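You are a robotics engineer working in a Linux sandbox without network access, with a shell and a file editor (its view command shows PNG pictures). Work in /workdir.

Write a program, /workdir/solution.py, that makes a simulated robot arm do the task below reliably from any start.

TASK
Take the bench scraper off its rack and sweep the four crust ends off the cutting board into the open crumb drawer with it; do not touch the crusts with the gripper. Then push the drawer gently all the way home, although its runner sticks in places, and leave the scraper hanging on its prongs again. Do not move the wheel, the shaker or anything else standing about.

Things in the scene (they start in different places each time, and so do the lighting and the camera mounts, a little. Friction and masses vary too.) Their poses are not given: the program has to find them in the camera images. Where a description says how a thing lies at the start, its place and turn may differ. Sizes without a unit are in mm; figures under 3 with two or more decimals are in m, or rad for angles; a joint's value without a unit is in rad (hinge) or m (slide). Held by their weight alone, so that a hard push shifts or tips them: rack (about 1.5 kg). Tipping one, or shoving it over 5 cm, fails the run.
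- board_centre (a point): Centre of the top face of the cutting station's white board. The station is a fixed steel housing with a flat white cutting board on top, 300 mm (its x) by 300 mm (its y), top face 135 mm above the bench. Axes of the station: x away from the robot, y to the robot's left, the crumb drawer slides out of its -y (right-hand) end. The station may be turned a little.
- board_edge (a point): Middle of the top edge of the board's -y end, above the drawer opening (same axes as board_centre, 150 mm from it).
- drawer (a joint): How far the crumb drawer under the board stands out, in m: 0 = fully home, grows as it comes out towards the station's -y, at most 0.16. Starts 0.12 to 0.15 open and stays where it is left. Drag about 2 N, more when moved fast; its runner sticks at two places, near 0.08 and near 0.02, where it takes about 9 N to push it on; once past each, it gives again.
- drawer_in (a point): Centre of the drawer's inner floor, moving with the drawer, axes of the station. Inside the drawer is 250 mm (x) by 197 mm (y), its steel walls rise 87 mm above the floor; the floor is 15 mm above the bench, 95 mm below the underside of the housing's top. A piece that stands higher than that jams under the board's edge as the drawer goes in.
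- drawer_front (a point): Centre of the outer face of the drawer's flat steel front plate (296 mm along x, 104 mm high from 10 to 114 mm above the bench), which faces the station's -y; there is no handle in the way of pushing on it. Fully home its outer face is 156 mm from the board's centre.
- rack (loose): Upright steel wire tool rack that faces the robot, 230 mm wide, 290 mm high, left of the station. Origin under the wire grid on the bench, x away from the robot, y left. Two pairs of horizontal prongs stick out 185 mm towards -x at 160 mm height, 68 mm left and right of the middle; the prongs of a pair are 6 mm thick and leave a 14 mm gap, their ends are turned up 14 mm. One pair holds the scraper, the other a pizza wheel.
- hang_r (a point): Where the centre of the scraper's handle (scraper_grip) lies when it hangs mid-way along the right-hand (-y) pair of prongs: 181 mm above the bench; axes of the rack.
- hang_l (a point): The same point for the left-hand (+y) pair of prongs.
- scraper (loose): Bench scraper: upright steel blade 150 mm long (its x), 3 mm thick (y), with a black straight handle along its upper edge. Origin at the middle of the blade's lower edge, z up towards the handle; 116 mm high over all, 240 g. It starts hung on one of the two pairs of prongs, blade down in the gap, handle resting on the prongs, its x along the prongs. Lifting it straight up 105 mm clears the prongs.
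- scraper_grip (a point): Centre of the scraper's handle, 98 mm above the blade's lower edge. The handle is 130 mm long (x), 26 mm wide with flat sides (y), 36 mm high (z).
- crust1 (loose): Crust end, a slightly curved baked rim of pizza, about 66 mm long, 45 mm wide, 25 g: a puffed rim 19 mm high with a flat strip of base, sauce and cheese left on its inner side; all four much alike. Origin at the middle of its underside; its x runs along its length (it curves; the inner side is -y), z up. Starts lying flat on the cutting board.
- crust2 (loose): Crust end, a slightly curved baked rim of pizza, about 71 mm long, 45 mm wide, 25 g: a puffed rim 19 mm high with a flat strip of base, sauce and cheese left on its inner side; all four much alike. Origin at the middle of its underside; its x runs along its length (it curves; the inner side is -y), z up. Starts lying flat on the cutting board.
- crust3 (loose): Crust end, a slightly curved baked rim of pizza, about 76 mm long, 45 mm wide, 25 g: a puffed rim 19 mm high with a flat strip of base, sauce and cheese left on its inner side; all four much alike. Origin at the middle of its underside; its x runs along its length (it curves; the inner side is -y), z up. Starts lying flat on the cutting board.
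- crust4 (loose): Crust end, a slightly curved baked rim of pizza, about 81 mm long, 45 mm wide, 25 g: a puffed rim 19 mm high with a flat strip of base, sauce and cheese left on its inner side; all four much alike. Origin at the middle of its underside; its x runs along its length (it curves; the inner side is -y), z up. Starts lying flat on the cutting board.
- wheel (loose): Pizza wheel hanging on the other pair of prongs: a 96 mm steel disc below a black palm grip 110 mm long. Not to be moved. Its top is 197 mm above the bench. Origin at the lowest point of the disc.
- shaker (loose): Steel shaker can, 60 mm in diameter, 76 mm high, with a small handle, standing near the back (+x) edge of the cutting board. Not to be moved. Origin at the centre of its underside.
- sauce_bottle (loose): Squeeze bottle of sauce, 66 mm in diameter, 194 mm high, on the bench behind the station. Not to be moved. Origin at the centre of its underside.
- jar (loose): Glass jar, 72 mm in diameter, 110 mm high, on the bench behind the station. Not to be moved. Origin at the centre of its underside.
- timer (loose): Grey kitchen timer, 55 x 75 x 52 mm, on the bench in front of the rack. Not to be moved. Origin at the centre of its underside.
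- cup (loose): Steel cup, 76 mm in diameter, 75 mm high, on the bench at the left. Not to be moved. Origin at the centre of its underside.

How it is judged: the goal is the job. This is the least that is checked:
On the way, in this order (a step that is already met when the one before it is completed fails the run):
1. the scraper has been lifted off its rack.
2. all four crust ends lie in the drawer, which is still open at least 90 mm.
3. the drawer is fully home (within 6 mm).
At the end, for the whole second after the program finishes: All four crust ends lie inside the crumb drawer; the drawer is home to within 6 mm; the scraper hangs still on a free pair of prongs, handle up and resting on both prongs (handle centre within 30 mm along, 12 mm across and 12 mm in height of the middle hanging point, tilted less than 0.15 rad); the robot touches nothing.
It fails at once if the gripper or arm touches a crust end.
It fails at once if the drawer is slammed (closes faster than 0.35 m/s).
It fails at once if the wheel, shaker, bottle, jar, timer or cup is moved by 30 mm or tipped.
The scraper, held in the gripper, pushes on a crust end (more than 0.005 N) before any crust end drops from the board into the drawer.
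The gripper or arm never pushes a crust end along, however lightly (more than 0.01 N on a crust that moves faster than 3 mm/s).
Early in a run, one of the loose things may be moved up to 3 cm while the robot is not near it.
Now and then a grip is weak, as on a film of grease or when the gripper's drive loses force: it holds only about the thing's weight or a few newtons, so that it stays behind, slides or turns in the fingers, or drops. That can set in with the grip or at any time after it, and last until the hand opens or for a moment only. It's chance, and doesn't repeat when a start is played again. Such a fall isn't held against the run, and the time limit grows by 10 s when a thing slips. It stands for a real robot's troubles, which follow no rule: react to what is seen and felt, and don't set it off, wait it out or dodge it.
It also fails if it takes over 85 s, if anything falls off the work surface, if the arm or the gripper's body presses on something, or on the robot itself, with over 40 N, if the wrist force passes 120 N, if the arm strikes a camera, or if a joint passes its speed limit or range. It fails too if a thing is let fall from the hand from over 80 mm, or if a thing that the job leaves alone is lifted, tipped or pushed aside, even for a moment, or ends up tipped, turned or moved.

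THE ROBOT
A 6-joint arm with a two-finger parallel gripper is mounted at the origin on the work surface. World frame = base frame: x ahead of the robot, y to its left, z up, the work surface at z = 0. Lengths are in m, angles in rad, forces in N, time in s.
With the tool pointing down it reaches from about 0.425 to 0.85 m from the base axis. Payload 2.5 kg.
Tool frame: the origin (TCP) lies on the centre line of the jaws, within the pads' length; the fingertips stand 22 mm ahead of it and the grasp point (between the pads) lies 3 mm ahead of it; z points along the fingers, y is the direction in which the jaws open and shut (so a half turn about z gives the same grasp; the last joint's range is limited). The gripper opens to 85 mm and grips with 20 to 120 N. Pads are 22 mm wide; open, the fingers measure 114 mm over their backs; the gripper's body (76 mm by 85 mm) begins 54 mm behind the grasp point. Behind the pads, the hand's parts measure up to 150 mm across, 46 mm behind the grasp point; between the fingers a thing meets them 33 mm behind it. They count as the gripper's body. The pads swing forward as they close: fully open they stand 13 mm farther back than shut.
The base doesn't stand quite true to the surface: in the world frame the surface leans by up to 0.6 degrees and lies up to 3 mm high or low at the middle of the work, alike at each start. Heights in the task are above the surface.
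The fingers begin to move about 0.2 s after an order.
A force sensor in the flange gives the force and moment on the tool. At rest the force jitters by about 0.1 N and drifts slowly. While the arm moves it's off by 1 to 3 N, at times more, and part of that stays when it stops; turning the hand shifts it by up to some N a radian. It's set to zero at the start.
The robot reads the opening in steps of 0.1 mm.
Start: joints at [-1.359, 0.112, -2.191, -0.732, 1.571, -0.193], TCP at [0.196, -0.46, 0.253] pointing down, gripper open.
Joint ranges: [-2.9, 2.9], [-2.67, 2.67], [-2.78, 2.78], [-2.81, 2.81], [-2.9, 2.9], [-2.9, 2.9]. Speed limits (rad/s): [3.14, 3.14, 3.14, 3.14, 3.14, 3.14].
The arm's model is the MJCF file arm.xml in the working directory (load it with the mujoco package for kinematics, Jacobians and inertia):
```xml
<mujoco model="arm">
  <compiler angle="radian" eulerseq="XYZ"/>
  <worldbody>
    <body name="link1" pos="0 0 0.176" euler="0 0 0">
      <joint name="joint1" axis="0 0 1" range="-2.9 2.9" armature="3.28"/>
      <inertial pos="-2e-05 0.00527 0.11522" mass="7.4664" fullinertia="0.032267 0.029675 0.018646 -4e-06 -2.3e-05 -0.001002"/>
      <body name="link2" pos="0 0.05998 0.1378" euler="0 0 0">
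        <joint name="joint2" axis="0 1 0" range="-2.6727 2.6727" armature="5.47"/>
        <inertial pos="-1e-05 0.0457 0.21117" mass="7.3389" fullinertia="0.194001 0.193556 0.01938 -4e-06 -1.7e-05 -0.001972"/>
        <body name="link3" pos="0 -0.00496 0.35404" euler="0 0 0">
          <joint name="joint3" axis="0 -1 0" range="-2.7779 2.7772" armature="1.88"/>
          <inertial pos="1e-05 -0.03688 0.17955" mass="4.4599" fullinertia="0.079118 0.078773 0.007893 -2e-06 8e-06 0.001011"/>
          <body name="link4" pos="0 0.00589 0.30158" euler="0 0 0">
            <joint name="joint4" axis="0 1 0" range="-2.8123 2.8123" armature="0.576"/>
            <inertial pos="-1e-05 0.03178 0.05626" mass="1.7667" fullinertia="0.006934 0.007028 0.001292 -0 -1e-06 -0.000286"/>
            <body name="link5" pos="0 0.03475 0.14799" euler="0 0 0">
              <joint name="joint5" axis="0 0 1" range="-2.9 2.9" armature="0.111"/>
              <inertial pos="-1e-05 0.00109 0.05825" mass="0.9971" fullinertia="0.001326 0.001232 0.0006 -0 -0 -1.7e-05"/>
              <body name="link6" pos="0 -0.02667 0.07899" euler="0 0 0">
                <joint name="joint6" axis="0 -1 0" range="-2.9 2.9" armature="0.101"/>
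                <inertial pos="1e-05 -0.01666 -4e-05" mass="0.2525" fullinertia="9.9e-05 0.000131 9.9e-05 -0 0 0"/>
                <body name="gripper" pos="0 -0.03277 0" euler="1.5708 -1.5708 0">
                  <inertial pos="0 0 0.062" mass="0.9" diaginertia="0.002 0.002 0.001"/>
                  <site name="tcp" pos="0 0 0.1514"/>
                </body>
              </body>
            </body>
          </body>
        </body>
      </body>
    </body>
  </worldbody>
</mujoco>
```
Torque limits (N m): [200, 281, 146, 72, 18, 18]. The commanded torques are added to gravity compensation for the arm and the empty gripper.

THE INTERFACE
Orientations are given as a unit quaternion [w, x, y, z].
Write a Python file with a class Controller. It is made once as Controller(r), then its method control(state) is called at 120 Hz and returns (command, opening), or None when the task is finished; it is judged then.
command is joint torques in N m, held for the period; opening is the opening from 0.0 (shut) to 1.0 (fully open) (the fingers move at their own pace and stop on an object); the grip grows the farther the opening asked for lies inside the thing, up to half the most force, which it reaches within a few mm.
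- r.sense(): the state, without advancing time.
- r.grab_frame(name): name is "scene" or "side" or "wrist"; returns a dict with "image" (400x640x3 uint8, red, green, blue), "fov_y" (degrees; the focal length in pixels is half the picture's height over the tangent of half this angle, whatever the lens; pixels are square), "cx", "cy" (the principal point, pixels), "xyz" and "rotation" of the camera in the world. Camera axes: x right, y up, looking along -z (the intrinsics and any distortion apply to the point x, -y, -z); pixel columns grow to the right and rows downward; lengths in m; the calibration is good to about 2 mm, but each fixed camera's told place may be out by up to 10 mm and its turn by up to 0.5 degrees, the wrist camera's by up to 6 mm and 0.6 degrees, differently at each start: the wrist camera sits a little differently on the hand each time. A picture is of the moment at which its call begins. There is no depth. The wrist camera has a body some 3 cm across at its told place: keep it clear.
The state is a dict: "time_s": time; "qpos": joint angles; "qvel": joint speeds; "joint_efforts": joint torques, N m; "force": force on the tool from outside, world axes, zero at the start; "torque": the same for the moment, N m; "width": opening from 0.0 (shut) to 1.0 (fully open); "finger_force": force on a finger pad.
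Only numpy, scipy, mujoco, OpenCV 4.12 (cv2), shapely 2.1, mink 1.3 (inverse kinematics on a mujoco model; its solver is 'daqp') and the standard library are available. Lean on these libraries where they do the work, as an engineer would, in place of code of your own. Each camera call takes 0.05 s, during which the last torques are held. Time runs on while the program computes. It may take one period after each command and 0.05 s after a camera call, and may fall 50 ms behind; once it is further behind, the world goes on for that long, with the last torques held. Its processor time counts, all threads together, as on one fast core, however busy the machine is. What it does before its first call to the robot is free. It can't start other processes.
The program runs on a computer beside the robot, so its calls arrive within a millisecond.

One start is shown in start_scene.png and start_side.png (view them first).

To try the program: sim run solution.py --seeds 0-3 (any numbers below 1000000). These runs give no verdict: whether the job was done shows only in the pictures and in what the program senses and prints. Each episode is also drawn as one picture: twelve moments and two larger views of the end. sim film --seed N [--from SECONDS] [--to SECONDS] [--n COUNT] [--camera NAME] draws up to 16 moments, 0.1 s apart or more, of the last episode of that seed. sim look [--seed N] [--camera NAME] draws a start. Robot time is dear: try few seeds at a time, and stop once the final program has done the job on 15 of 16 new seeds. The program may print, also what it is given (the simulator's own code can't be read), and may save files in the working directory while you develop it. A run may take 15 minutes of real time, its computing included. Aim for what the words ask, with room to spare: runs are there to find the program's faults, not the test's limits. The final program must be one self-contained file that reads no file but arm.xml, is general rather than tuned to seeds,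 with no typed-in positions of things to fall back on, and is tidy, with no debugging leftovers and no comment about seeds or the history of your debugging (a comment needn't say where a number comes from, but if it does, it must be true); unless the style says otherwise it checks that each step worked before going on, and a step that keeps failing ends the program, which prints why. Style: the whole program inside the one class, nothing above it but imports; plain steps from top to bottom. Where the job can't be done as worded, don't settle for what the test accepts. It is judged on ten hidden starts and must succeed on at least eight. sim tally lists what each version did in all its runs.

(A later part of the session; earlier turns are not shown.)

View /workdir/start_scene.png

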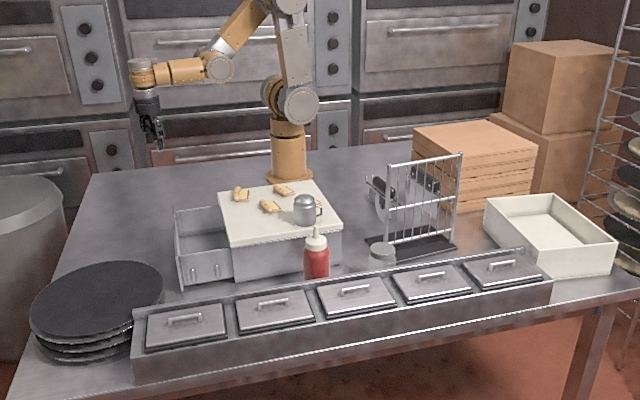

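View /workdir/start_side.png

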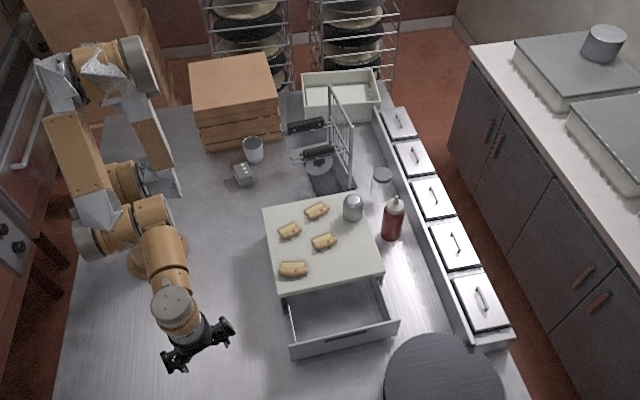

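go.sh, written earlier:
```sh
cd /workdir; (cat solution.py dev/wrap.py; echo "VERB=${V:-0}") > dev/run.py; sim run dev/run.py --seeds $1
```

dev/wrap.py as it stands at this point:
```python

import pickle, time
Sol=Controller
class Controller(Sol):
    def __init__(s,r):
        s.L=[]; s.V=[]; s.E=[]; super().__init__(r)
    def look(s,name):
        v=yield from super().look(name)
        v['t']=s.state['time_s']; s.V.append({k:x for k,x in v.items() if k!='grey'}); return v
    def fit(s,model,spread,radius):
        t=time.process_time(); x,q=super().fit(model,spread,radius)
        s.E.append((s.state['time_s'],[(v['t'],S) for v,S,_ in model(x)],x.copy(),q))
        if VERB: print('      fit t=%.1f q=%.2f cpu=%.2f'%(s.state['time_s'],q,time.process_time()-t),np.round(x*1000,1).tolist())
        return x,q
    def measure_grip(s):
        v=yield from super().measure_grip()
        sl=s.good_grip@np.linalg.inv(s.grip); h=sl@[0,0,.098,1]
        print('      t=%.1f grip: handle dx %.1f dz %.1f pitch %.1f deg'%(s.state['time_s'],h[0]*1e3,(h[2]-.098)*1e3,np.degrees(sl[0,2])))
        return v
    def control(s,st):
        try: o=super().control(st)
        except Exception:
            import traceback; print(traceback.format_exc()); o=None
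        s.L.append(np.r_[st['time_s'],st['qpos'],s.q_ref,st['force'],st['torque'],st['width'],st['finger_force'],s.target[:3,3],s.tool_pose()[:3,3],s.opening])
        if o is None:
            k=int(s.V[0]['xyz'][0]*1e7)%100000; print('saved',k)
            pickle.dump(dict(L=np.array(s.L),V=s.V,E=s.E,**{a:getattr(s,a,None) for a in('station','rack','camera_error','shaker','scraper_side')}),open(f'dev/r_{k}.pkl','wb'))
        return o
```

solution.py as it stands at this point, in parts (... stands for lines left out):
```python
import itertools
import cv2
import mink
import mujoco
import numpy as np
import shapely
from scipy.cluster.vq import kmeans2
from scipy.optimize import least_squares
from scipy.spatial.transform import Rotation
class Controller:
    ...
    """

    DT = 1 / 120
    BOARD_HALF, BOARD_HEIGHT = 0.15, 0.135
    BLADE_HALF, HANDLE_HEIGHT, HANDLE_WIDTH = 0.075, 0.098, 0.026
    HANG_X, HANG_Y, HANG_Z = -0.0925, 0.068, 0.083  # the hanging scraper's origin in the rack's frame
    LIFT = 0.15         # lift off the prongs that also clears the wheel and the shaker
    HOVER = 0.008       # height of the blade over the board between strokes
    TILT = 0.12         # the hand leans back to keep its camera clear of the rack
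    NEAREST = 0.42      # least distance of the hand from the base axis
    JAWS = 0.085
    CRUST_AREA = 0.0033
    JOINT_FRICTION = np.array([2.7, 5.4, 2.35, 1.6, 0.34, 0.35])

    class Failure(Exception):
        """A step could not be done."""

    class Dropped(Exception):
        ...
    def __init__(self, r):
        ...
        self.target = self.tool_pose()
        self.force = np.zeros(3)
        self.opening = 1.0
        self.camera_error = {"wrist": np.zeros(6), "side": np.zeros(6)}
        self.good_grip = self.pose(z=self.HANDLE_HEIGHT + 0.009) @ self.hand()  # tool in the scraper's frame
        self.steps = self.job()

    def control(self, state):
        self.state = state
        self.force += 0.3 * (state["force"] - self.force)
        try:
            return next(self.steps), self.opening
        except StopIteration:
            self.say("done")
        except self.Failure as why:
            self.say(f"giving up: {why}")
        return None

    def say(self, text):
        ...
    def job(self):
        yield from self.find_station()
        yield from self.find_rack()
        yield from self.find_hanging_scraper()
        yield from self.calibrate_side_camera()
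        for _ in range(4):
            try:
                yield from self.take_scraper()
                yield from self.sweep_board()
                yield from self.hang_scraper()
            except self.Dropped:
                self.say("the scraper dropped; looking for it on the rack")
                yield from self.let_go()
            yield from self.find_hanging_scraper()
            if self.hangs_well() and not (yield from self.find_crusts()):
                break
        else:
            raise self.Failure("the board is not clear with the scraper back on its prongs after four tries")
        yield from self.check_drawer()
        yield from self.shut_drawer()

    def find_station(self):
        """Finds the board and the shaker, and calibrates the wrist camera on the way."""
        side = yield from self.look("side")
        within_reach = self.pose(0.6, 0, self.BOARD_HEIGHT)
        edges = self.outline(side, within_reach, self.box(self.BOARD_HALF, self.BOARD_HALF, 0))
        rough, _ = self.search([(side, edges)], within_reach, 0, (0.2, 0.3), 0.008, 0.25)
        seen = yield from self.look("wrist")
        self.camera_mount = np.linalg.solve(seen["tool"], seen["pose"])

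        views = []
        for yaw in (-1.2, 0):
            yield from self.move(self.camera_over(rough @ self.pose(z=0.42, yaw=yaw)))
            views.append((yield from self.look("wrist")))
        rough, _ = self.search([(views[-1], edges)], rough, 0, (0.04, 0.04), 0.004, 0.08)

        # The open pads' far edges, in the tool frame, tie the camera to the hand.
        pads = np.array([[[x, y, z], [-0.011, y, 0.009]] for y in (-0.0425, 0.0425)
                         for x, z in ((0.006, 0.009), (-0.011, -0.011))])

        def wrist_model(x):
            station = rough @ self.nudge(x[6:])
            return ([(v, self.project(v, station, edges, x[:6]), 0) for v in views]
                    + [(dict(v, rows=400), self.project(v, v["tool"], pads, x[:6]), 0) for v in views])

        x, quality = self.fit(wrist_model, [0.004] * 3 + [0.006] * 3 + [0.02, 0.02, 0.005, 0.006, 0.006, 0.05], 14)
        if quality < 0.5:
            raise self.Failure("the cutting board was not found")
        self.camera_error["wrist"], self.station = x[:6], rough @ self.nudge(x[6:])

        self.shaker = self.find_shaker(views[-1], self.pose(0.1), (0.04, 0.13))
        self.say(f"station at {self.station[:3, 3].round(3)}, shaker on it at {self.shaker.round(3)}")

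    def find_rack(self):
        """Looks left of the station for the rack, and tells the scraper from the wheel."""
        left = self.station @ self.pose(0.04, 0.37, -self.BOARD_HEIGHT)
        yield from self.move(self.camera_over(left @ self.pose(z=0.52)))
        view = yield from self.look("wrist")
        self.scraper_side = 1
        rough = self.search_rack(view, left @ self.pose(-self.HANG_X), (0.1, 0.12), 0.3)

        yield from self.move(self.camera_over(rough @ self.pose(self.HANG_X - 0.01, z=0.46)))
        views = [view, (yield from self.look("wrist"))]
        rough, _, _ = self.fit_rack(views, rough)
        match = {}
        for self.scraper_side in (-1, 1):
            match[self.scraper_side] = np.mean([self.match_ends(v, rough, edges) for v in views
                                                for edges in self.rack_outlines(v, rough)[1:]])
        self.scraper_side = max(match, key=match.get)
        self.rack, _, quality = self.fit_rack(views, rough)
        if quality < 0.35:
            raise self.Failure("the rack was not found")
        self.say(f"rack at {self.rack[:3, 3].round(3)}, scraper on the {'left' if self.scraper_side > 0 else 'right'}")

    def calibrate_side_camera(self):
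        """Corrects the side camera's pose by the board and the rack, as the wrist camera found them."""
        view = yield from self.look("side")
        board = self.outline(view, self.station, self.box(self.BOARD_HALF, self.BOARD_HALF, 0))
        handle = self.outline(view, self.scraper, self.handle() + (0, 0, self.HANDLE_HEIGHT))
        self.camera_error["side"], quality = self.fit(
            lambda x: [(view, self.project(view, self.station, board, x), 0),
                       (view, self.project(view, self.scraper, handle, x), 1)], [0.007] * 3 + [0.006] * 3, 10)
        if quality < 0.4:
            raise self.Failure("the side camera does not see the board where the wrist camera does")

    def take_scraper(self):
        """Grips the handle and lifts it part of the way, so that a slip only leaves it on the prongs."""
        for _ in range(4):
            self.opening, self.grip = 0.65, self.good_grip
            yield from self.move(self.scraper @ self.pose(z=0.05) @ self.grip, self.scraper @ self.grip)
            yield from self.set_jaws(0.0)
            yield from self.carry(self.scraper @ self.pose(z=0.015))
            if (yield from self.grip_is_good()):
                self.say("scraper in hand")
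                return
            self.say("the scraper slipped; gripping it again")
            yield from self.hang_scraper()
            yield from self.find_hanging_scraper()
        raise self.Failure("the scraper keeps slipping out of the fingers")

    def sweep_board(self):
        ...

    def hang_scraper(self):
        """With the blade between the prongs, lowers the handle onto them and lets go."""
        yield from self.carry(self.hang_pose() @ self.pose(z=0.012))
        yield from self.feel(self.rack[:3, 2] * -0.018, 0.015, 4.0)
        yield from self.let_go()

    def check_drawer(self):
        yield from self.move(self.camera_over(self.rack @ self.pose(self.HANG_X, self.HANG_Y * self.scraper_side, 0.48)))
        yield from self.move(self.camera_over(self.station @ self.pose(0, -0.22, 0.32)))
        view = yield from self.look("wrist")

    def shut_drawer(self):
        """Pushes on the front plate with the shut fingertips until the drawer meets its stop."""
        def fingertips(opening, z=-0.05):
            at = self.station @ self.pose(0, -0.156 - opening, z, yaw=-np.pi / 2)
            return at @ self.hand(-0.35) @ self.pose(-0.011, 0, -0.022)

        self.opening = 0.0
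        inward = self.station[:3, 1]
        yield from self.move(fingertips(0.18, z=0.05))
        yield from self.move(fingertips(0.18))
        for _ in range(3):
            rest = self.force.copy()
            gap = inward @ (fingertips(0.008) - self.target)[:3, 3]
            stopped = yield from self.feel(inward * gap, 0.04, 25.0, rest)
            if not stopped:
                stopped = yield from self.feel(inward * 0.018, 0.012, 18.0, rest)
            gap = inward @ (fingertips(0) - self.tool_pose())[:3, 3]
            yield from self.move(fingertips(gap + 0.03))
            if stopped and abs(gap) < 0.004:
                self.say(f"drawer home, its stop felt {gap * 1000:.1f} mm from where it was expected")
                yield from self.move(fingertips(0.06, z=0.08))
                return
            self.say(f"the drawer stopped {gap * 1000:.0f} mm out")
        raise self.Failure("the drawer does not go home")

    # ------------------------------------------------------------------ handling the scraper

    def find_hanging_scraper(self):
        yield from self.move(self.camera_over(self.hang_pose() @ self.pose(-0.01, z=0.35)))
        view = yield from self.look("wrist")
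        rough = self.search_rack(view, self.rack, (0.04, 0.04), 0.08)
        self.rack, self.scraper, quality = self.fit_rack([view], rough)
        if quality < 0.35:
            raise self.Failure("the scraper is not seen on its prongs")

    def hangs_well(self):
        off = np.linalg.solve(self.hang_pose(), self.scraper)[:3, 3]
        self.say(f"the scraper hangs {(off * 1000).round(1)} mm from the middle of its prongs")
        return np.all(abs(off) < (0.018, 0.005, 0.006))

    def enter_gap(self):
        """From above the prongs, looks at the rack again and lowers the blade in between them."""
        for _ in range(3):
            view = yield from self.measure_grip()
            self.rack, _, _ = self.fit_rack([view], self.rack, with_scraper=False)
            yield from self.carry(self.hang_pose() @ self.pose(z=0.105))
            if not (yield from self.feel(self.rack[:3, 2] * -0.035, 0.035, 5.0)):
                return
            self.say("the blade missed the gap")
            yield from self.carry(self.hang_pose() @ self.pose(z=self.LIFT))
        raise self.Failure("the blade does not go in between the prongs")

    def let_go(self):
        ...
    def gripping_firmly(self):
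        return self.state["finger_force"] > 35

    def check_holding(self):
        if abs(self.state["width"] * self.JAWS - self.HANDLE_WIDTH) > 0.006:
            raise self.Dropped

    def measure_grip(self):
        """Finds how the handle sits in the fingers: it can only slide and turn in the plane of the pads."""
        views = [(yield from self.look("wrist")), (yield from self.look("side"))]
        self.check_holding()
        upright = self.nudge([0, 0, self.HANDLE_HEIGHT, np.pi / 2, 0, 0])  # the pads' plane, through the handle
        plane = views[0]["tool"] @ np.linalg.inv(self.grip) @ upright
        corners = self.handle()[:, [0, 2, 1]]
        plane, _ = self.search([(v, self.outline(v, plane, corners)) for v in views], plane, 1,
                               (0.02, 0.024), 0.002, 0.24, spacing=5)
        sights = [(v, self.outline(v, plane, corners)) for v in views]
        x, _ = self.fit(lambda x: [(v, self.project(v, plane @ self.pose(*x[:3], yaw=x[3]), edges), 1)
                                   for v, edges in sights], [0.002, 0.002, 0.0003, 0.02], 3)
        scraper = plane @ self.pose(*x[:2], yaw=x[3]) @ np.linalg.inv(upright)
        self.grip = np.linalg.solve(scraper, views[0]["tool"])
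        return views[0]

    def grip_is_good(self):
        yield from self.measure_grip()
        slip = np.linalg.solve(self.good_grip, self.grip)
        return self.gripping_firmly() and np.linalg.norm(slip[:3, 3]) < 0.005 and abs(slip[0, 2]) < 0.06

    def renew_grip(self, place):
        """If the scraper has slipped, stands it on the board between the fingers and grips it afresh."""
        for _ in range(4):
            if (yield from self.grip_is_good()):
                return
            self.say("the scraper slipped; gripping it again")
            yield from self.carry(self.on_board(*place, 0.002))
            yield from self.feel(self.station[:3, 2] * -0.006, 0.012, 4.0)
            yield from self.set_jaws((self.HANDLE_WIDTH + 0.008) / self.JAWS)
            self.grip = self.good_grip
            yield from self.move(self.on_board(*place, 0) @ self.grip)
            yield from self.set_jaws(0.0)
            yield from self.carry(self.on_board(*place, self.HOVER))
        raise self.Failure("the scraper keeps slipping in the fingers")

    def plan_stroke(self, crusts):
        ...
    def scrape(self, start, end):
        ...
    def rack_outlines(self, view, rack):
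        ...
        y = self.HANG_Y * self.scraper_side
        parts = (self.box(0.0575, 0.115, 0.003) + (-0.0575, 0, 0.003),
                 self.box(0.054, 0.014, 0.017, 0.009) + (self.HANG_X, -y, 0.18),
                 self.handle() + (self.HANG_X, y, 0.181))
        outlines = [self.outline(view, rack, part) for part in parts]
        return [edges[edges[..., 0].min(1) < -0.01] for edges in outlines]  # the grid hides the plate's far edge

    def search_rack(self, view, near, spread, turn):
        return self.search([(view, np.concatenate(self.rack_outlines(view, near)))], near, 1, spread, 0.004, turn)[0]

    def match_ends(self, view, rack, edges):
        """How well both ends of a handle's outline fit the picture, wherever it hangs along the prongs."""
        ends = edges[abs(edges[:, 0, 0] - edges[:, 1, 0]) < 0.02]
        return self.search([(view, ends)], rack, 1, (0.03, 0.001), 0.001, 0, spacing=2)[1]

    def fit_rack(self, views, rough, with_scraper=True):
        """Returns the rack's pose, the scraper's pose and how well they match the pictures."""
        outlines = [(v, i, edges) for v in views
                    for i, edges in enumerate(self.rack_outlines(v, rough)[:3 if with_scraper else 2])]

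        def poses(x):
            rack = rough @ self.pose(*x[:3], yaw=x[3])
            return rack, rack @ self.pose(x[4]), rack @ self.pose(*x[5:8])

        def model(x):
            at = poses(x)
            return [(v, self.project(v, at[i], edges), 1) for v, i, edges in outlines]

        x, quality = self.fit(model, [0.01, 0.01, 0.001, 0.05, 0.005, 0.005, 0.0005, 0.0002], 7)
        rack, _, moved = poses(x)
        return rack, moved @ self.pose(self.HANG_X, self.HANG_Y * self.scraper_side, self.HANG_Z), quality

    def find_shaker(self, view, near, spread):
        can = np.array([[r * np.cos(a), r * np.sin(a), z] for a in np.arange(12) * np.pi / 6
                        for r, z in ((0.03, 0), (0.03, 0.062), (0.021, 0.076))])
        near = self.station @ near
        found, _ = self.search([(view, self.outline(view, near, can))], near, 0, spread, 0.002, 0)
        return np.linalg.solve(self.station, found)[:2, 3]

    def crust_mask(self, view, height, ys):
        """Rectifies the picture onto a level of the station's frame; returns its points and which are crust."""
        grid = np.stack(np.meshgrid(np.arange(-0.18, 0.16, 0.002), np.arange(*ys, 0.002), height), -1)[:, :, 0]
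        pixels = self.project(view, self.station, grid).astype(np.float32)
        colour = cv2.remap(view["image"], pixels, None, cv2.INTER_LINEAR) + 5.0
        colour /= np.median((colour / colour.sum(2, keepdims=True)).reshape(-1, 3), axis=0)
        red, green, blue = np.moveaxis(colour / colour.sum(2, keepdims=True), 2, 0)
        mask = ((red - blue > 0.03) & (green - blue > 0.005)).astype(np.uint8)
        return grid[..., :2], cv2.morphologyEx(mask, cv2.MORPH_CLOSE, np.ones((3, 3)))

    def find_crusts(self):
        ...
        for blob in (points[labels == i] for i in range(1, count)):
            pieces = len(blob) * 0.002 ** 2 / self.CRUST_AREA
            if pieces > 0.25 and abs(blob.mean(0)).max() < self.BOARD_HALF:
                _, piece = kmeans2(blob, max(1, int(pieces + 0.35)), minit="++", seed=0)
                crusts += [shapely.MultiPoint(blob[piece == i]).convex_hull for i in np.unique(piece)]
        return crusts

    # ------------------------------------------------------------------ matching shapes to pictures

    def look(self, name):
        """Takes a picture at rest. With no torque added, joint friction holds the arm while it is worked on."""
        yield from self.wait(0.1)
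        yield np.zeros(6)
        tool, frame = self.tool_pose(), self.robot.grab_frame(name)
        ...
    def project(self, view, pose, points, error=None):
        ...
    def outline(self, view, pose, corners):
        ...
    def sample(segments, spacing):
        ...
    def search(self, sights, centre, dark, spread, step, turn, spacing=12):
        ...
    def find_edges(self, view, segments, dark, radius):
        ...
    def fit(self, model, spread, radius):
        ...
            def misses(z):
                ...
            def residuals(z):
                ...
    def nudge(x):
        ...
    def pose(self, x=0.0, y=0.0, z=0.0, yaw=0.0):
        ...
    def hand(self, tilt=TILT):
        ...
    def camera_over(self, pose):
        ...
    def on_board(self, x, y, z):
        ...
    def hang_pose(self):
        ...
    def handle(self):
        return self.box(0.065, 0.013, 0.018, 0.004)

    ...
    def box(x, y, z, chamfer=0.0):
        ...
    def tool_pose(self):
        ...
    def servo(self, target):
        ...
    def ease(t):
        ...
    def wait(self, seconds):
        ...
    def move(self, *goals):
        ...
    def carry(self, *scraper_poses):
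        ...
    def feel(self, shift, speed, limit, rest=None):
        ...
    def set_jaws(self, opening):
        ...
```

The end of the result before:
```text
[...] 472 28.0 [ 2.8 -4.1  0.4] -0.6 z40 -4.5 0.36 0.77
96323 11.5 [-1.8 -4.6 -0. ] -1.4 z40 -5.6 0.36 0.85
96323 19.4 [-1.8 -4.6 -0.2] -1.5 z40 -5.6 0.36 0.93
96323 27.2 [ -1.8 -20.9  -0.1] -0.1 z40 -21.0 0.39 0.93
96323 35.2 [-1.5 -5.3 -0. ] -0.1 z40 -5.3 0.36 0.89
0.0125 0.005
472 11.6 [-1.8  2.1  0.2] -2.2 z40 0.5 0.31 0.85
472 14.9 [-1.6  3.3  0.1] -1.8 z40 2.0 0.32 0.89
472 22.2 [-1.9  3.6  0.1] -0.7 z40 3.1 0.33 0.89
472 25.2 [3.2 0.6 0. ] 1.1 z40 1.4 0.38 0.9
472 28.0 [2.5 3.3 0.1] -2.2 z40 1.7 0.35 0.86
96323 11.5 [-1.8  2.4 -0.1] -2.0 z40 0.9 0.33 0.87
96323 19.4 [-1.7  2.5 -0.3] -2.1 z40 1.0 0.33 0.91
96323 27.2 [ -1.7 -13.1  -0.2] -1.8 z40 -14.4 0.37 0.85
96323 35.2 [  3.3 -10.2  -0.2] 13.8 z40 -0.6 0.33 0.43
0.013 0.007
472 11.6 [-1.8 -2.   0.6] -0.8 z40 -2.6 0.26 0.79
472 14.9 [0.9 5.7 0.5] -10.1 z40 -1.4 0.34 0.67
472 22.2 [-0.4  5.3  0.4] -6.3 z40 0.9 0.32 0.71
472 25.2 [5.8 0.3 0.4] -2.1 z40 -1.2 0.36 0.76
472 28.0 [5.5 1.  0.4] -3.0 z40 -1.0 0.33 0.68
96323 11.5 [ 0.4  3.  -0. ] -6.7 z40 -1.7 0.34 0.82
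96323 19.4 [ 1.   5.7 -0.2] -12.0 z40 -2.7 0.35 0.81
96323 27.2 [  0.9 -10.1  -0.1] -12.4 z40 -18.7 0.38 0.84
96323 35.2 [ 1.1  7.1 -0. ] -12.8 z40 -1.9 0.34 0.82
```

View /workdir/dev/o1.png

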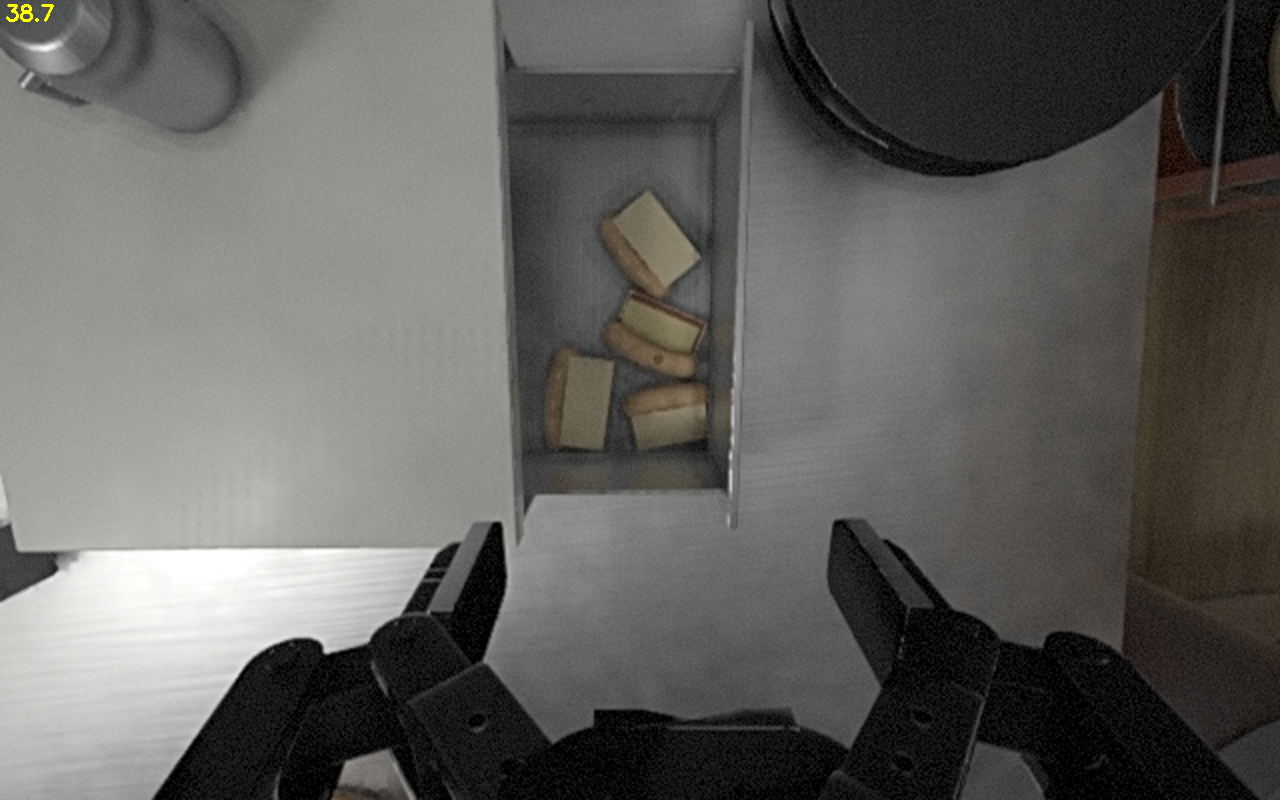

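```bash
cd /workdir; cat > dev/ed.py <<'E'
class Ed:
    def __init__(s,p='/workdir/solution.py'): s.p=p; s.s=open(p).read()
    def rep(s,a,b):
        assert a in s.s,a
        s.s=s.s.replace(a,b)
    def between(s,a,b,new):
        i=s.s.index(a); j=s.s.index(b,i); s.s=s.s[:i]+new+s.s[j:]
    def save(s): open(s.p,'w').write(s.s)
E
python - <<'E'
import sys; sys.path.insert(0,'dev')
from ed import Ed
e=Ed(); rep=e.rep; between=e.between
rep("(-0.0425, 0.0425)","(-0.0432, 0.0432)")
rep("self.box(0.065, 0.013, 0.018, 0.004)","self.box(0.0642, 0.0127, 0.018, 0.004)")
rep("self.pose(-0.011, 0, -0.022)","self.pose(0.011, 0, -0.022)")
rep("HOVER = 0.008 ","HOVER = 0.01  ")
rep("CRUST_AREA = 0.0033","CRUST_AREA = 0.0037")
rep("        yield from self.calibrate_side_camera()\n","")
between("    def calibrate_side_camera","    def take_scraper","")
rep("and calibrates the wrist camera on the way","and calibrates the wrist and side cameras on the way")
rep("        self.shaker = self.find_shaker",'''        self.camera_error["side"], quality = self.fit(
            lambda x: [(side, self.project(side, self.station, edges, x), 0)], [0.007] * 3 + [0.006] * 3, 10)
        if quality < 0.4:
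            raise self.Failure("the side camera does not see the board where the wrist camera does")
        self.shaker = self.find_shaker''')
rep("rough, _, _ = self.fit_rack(views, rough)","rough, _ = self.fit_rack(views, rough)")
rep("self.rack, _, quality = self.fit_rack(views, rough)","self.rack, quality = self.fit_rack(views, rough)")
between("    def find_hanging_scraper","    def hangs_well",'''    def find_hanging_scraper(self):
        yield from self.move(self.camera_over(self.hang_pose() @ self.pose(-0.01, z=0.35)))
        view = yield from self.look("wrist")
        self.rack, _ = self.fit_rack([view], self.search_rack(view, self.rack, (0.04, 0.04), 0.08))
        edges = self.outline(view, self.hang_pose(), self.handle() + (0, 0, self.HANDLE_HEIGHT))
        rough, _ = self.search([(view, edges)], self.hang_pose(), 1, (0.03, 0.004), 0.001, 0, spacing=4)
        x, quality = self.fit(lambda x: [(view, self.project(view, rough @ self.pose(*x[:2], yaw=x[2]), edges), 1)],
                              [0.002, 0.002, 0.003], 3)
        if quality < 0.5:
            raise self.Failure("the scraper is not on its prongs")
        self.scraper = rough @ self.pose(*x[:2], yaw=x[2])

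''')
rep("return np.all(abs(off) < (0.018, 0.005, 0.006))","return np.all(abs(off) < (0.018, 0.004))")
rep("self.scraper)[:3, 3]\n        self.say(f\"the scraper hangs","self.scraper)[:2, 3]\n        self.say(f\"the scraper hangs")
rep('''            view = yield from self.measure_grip()
            self.rack, _, _ = self.fit_rack([view], self.rack, with_scraper=False)
''','''            view = yield from self.measure_grip()
            rack, quality = self.fit_rack([view], self.search_rack(view, self.rack, (0.04, 0.04), 0, parts=2), parts=2)
            if quality > 0.45 and np.linalg.norm((rack - self.rack)[:2, 3]) > 0.004:
                self.say("the rack has been moved")
                self.rack = rack
''')
rep('''    def search_rack(self, view, near, spread, turn):
        return self.search([(view, np.concatenate(self.rack_outlines(view, near)))], near''','''    def search_rack(self, view, near, spread, turn, parts=3):
        return self.search([(view, np.concatenate(self.rack_outlines(view, near)[:parts]))], near''')
between("    def fit_rack","    def find_shaker",'''    def fit_rack(self, views, rough, parts=3):
        """Returns the rack's pose and how well it matches. Each tool may hang anywhere along its prongs."""
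        outlines = [(v, i, edges) for v in views for i, edges in enumerate(self.rack_outlines(v, rough)[:parts])]

        def model(x):
            rack = rough @ self.pose(*x[:3], yaw=x[3])
            return [(v, self.project(v, rack @ self.pose((0, *x[4:])[i]), edges), 1) for v, i, edges in outlines]

        x, quality = self.fit(model, [0.01, 0.01, 0.0005, 0.05, 0.005, 0.005], 7)
        return rough @ self.pose(*x[:3], yaw=x[3]), quality

''')
between("    def measure_grip","    def renew_grip",'''    def measure_grip(self):
        """Looks whether the handle has slid or turned in the plane of the pads, and updates the grip if so."""
        view = yield from self.look("wrist")
        self.check_holding()
        upright = self.nudge([0, 0, self.HANDLE_HEIGHT, np.pi / 2, 0, 0])  # that plane, through the handle
        corners = self.handle()[:, [0, 2, 1]]

        def refine(plane):
            edges = self.outline(view, plane, corners)
            x, quality = self.fit(lambda x: [(view, self.project(view, plane @ self.pose(*x[:3], yaw=x[3]), edges), 1)],
                                  [0.003, 0.003, 0.0005, 0.02], 3)
            return quality, plane @ self.pose(*x[:2], yaw=x[3])

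        unslipped = view["tool"] @ np.linalg.inv(self.good_grip) @ upright
        quality, plane = refine(unslipped)
        if quality < 0.75:
            sights = [(view, self.outline(view, unslipped, corners))]
            found = refine(self.search(sights, unslipped, 1, (0.03, 0.024), 0.002, 0.48, spacing=5)[0])
            if found[0] > quality + 0.1:
                plane = found[1]
        slip = np.linalg.solve(unslipped, plane)
        slide, sink, turn = slip[0, 3], slip[1, 3] + 0.04 * slip[1, 0], slip[1, 0]  # sink where the camera sees best
        self.slipped = abs(slide) > 0.008 or abs(sink) > 0.005 or abs(turn) > 0.07
        self.grip = upright @ np.linalg.solve(plane, view["tool"]) if self.slipped else self.good_grip
        return view

    def grip_is_good(self):
        yield from self.measure_grip()
        return self.gripping_firmly() and not self.slipped

''')
rep("self.rack[:3, 2] * -0.018, 0.015, 4.0","self.rack[:3, 2] * -0.02, 0.015, 4.0")
between("    def check_drawer","    def shut_drawer",'''    def check_drawer(self):
        """Looks down into the drawer: there must be crusts in it and none on the bench around it."""
        yield from self.move(self.camera_over(self.hang_pose() @ self.pose(-0.03, z=0.42)),
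                             self.camera_over(self.station @ self.pose(-0.01, -0.22, 0.36)))
        view = yield from self.look("wrist")
        blobs = self.crust_blobs(view, (-0.22, 0.22), (-0.38, -0.15), -0.033)  # at the level of the drawer's rim
        inside = [abs(blob[:, 0].mean()) < 0.13 and blob[:, 1].mean() > -0.31 for blob in blobs]
        if not inside or not all(inside):
            raise self.Failure("the crusts are not all in the drawer")

''')
between("    def crust_mask","    # ------------------------------------------------------------------ matching",'''    def crust_blobs(self, view, xs, ys, height):
        """Rectifies the picture onto a level of the station's frame; returns the points of each yellow-brown patch."""
        grid = np.stack(np.meshgrid(np.arange(*xs, 0.002), np.arange(*ys, 0.002), height), -1)[:, :, 0]
        pixels = self.project(view, self.station, grid).astype(np.float32)
        colour = cv2.remap(view["image"], pixels, None, cv2.INTER_LINEAR) + 20.0
        colour /= np.median((colour / colour.sum(2, keepdims=True)).reshape(-1, 3), axis=0)
        red, green, blue = np.moveaxis(colour / colour.sum(2, keepdims=True), 2, 0)
        mask = ((red - blue > 0.027) & (green - blue > 0.25 * (red - blue))).astype(np.uint8)
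        count, labels, stats, _ = cv2.connectedComponentsWithStats(cv2.morphologyEx(mask, cv2.MORPH_OPEN, np.ones((3, 3))))
        return [grid[labels == i, :2] for i in range(1, count)
                if stats[i, cv2.CC_STAT_AREA] * 0.002 ** 2 > 0.25 * self.CRUST_AREA]

    def find_crusts(self):
        """Returns the outlines of the crusts on the board, in the station's frame."""
        view = yield from self.look("side")
        crusts = []
        for blob in self.crust_blobs(view, (-0.18, 0.16), (-self.BOARD_HALF, 0.19), 0.004):
            if abs(blob.mean(0)).max() < self.BOARD_HALF:
                count = max(1, int(len(blob) * 0.002 ** 2 / self.CRUST_AREA + 0.45))
                _, piece = kmeans2(blob, count, minit="++", seed=0)
                crusts += [shapely.MultiPoint(blob[piece == i]).convex_hull for i in np.unique(piece)]
        return crusts

''')
rep('''        yield from self.move(fingertips(0.18, z=0.05))
        yield from self.move(fingertips(0.18))
''','''        yield from self.move(fingertips(0.18, z=0.08), fingertips(0.18))
        yield from self.wait(0.1)
''')
rep("fingertips(0.008) - self.target","fingertips(0.012) - self.target")
rep("inward * 0.018, 0.012, 18.0","inward * 0.022, 0.012, 16.0")
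e.save()
w=Ed('dev/wrap.py')
w.between("    def measure_grip","    def control",'''    def measure_grip(s):
        v=yield from super().measure_grip()
        sl=s.good_grip@np.linalg.inv(s.grip); h=sl@[0,0,.098,1]
        if s.slipped or s.state['finger_force']<50: print('      t=%.1f grip: handle dx %.1f dz %.1f pitch %.1f deg ff %.0f'%(s.state['time_s'],h[0]*1e3,(h[2]-.098)*1e3,np.degrees(sl[0,2]),s.state['finger_force']))
        return v
    def crust_blobs(s,*a):
        b=super().crust_blobs(*a); print('      blobs',[(round(len(x)*4e-3,1),(x.mean(0)*1e3).round().astype(int).tolist()) for x in b]); return b
''')
w.save()
E
V=1 bash dev/go.sh 1-4
```

```text
seed 1: ran (25.4 s, 0.21 s of it while the program computed)
  peaks (forces smoothed over 0.04 s; joint_speed as a share of its limit): {'wrist_N': 3.37, 'joint_speed': 0.59}
  printed:
          fit t=4.0 q=0.92 cpu=0.04 [4.7, 2.1, -0.2, 3.0, -2.9, -1.0, 3.5, -5.6, -5.8, 2.3, -9.4, 7.4]
          fit t=4.0 q=0.94 cpu=0.01 [-2.2, 4.4, 1.8, 0.7, 0.1, 5.7]
      4.0 s  station at [ 0.522 -0.113  0.129], shaker on it at [0.116 0.088]
          fit t=7.2 q=0.48 cpu=0.04 [-0.9, -3.0, 0.4, -36.2, 3.8, -4.0]
          fit t=7.2 q=0.52 cpu=0.04 [-0.0, 0.8, 0.2, 1.0, -0.3, 1.0]
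      7.2 s  rack at [ 0.649  0.216 -0.003], scraper on the right
          fit t=8.4 q=0.72 cpu=0.02 [-0.3, 1.0, 1.0, 3.1, -0.0, 0.7]
          fit t=8.4 q=0.75 cpu=0.01 [-0.3, -0.2, -0.2]
          fit t=11.3 q=0.96 cpu=0.01 [-0.4, -1.5, -0.1, -7.8]
     11.3 s  scraper in hand
          blobs [(3.4, [-88, -79]), (4.2, [5, -18]), (3.7, [-80, 44]), (4.0, [22, 98])]
     11.5 s  4 on the board; sweeping from [-0.07   0.144] to [-0.03  -0.147]
          fit t=14.2 q=0.91 cpu=0.01 [-0.4, -5.4, -0.2, -7.3]
          t=14.2 grip: handle dx -0.4 dz -5.4 pitch 0.4 deg ff 65
          fit t=21.3 q=0.96 cpu=0.01 [-0.4, -6.0, -0.2, -9.7]
          t=21.3 grip: handle dx -0.4 dz -6.0 pitch 0.6 deg ff 67
     21.3 s  the scraper slipped; gripping it again
          fit t=23.9 q=0.93 cpu=0.01 [0.3, 0.7, -0.2, -5.5]
          blobs [(4.0, [63, 8])]
     24.1 s  giving up: no stroke reaches the crusts without touching the shaker
    saved 96323
seed 2: ran (45.33 s, 0.22 s of it while the program computed)
  peaks (forces smoothed over 0.04 s; joint_speed as a share of its limit): {'wrist_N': 22.91, 'joint_speed': 0.59}
  printed:
          fit t=4.0 q=0.86 cpu=0.05 [0.6, 4.2, 2.1, 0.1, 3.2, 2.9, 7.2, 2.3, -6.1, 3.8, -4.9, -1.5]
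          fit t=4.0 q=0.92 cpu=0.01 [-6.0, -7.1, 9.5, -0.9, 2.1, -6.0]
      4.0 s  station at [ 0.503 -0.145  0.129], shaker on it at [0.108 0.02 ]
          fit t=7.2 q=0.53 cpu=0.04 [0.5, -3.6, 0.5, -22.8, -2.0, -0.7]
          fit t=7.2 q=0.53 cpu=0.04 [-0.0, -0.1, 0.2, -0.3, -2.0, -0.8]
      7.2 s  rack at [ 0.643  0.255 -0.003], scraper on the left
          fit t=8.4 q=0.66 cpu=0.02 [-0.2, -1.6, 0.7, -6.6, -1.5, -1.2]
          fit t=8.4 q=0.77 cpu=0.01 [-0.2, 0.2, -0.1]
          fit t=11.3 q=0.96 cpu=0.01 [-0.9, -2.7, 0.2, -13.3]
     11.3 s  scraper in hand
          blobs [(4.0, [-83, -76]), (3.8, [10, -8]), (3.2, [-77, 42]), (3.4, [0, 91])]
     11.5 s  4 on the board; sweeping from [-0.05   0.132] to [-0.03  -0.147]
          fit t=14.5 q=0.94 cpu=0.01 [-0.9, -1.9, 0.1, -15.2]
          fit t=21.5 q=0.94 cpu=0.01 [-0.9, -2.1, 0.3, -17.0]
          blobs []
     21.6 s  board clear
          fit t=24.1 q=0.96 cpu=0.01 [-1.0, -1.9, 0.3, -12.8]
          fit t=24.1 q=0.60 cpu=0.02 [0.0, 0.2, 0.2, -6.6, -2.1, 0.0]
          fit t=31.0 q=0.56 cpu=0.02 [0.2, -0.1, -0.0, 0.1, -1.7, 0.2]
          fit t=31.0 q=0.61 cpu=0.01 [0.2, 0.3, 0.6]
     31.0 s  the scraper hangs [0.2 0.3] mm from the middle of its prongs
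          blobs []
          blobs [(12.2, [5, -224])]
     42.8 s  drawer home, its stop felt -1.4 mm from where it was expected
     44.0 s  done
    saved 68723
seed 3: ran (45.28 s, 0.23 s of it while the program computed)
  peaks (forces smoothed over 0.04 s; joint_speed as a share of its limit): {'wrist_N': 22.1, 'joint_speed': 0.59}
  printed:
          fit t=4.0 q=0.92 cpu=0.04 [0.3, 0.2, -2.3, 2.6, -4.6, -2.0, -0.5, -1.8, -5.9, 1.6, -2.7, 13.8]
          fit t=4.0 q=0.86 cpu=0.01 [-2.6, 2.0, 11.2, 0.8, 1.7, 1.0]
      4.0 s  station at [ 0.519 -0.114  0.129], shaker on it at [0.108 0.05 ]
          fit t=7.2 q=0.51 cpu=0.04 [-0.9, 3.1, 0.9, 16.1, 0.6, -0.5]
          fit t=7.2 q=0.51 cpu=0.04 [-0.0, -0.1, 0.5, 0.2, 0.6, -0.6]
      7.2 s  rack at [ 0.653  0.274 -0.004], scraper on the left
          fit t=8.4 q=0.60 cpu=0.02 [0.3, -0.9, 1.1, -1.6, 0.8, -1.0]
          fit t=8.4 q=0.82 cpu=0.00 [-0.0, 0.2, -0.1]
          fit t=11.3 q=0.96 cpu=0.01 [-0.4, -2.7, 0.2, -6.5]
     11.3 s  scraper in hand
          blobs [(3.8, [-82, -68]), (3.7, [22, -22]), (3.4, [-83, 42]), (4.1, [15, 95])]
     11.5 s  4 on the board; sweeping from [-0.045  0.136] to [-0.025 -0.147]
          fit t=14.4 q=0.95 cpu=0.01 [-0.2, -2.9, 0.1, -1.4]
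          fit t=21.5 q=0.95 cpu=0.00 [-0.3, -2.8, 0.1, -3.3]
          blobs []
     21.6 s  board clear
          fit t=24.1 q=0.89 cpu=0.01 [-0.5, -2.6, 0.3, -0.2]
          fit t=24.1 q=0.53 cpu=0.02 [-0.9, -0.0, 0.3, -4.7, 1.1, 0.0]
          fit t=31.0 q=0.67 cpu=0.02 [-0.1, 0.0, 0.4, 0.7, 0.9, 0.3]
          fit t=31.0 q=0.85 cpu=0.01 [-0.7, 0.0, -0.7]
     31.0 s  the scraper hangs [0.3 0. ] mm from the middle of its prongs
          blobs []
          blobs [(6.0, [-65, -244]), (6.3, [25, -246])]
     42.8 s  drawer home, its stop felt -1.3 mm from where it was expected
     44.0 s  done
    saved 94880
seed 4: ran (31.92 s, 0.27 s of it while the program computed)
  peaks (forces smoothed over 0.04 s; joint_speed as a share of its limit): {'wrist_N': 3.84, 'joint_speed': 0.59}
  printed:
          fit t=4.0 q=0.81 cpu=0.05 [0.7, -2.7, 4.5, 3.3, -2.2, -3.3, 4.7, -4.6, -6.2, -0.6, -1.5, 1.1]
          fit t=4.0 q=0.95 cpu=0.01 [2.4, 5.5, -2.6, -3.7, -2.4, 0.8]
      4.0 s  station at [ 0.55  -0.113  0.129], shaker on it at [0.116 0.034]
          fit t=7.3 q=0.46 cpu=0.05 [-3.2, -4.4, 1.2, -35.4, 4.6, -3.5]
          fit t=7.3 q=0.59 cpu=0.04 [0.1, 0.8, 1.4, 3.6, -2.2, 1.2]
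      7.3 s  rack at [ 0.669  0.249 -0.004], scraper on the right
          fit t=8.5 q=0.65 cpu=0.03 [0.1, -2.4, 1.7, -33.2, -1.1, 0.8]
          fit t=8.5 q=0.62 cpu=0.01 [0.5, 0.5, 0.5]
          fit t=11.4 q=0.78 cpu=0.01 [-0.1, 3.7, 0.5, 7.4]
     11.4 s  scraper in hand
          blobs [(3.4, [-76, -79]), (4.0, [21, -12]), (3.3, [-86, 44]), (3.9, [3, 100])]
     11.6 s  4 on the board; sweeping from [-0.045  0.142] to [-0.025 -0.147]
          fit t=14.3 q=0.93 cpu=0.01 [0.0, -1.8, -0.1, -4.8]
          fit t=21.4 q=0.95 cpu=0.00 [0.0, -2.0, -0.2, -5.6]
          blobs []
     21.6 s  board clear
          fit t=23.7 q=0.97 cpu=0.01 [-0.1, -2.2, -0.1, -7.4]
          fit t=23.7 q=0.60 cpu=0.02 [-0.5, -0.8, -0.0, -0.5, -1.2, 0.0]
          fit t=30.6 q=0.64 cpu=0.02 [-0.2, 0.2, 0.2, -0.7, -1.0, 0.4]
          fit t=30.6 q=0.40 cpu=0.01 [0.6, -0.2, -0.4]
     30.6 s  giving up: the scraper is not on its prongs
    saved 49897
seed 1 drawn, picture: /workdir/pics/film_25_1.png
seed 2 drawn, picture: /workdir/pics/film_25_2.png
seed 3 drawn, picture: /workdir/pics/film_25_3.png
seed 4 drawn, picture: /workdir/pics/film_25_4.png
4 run
```

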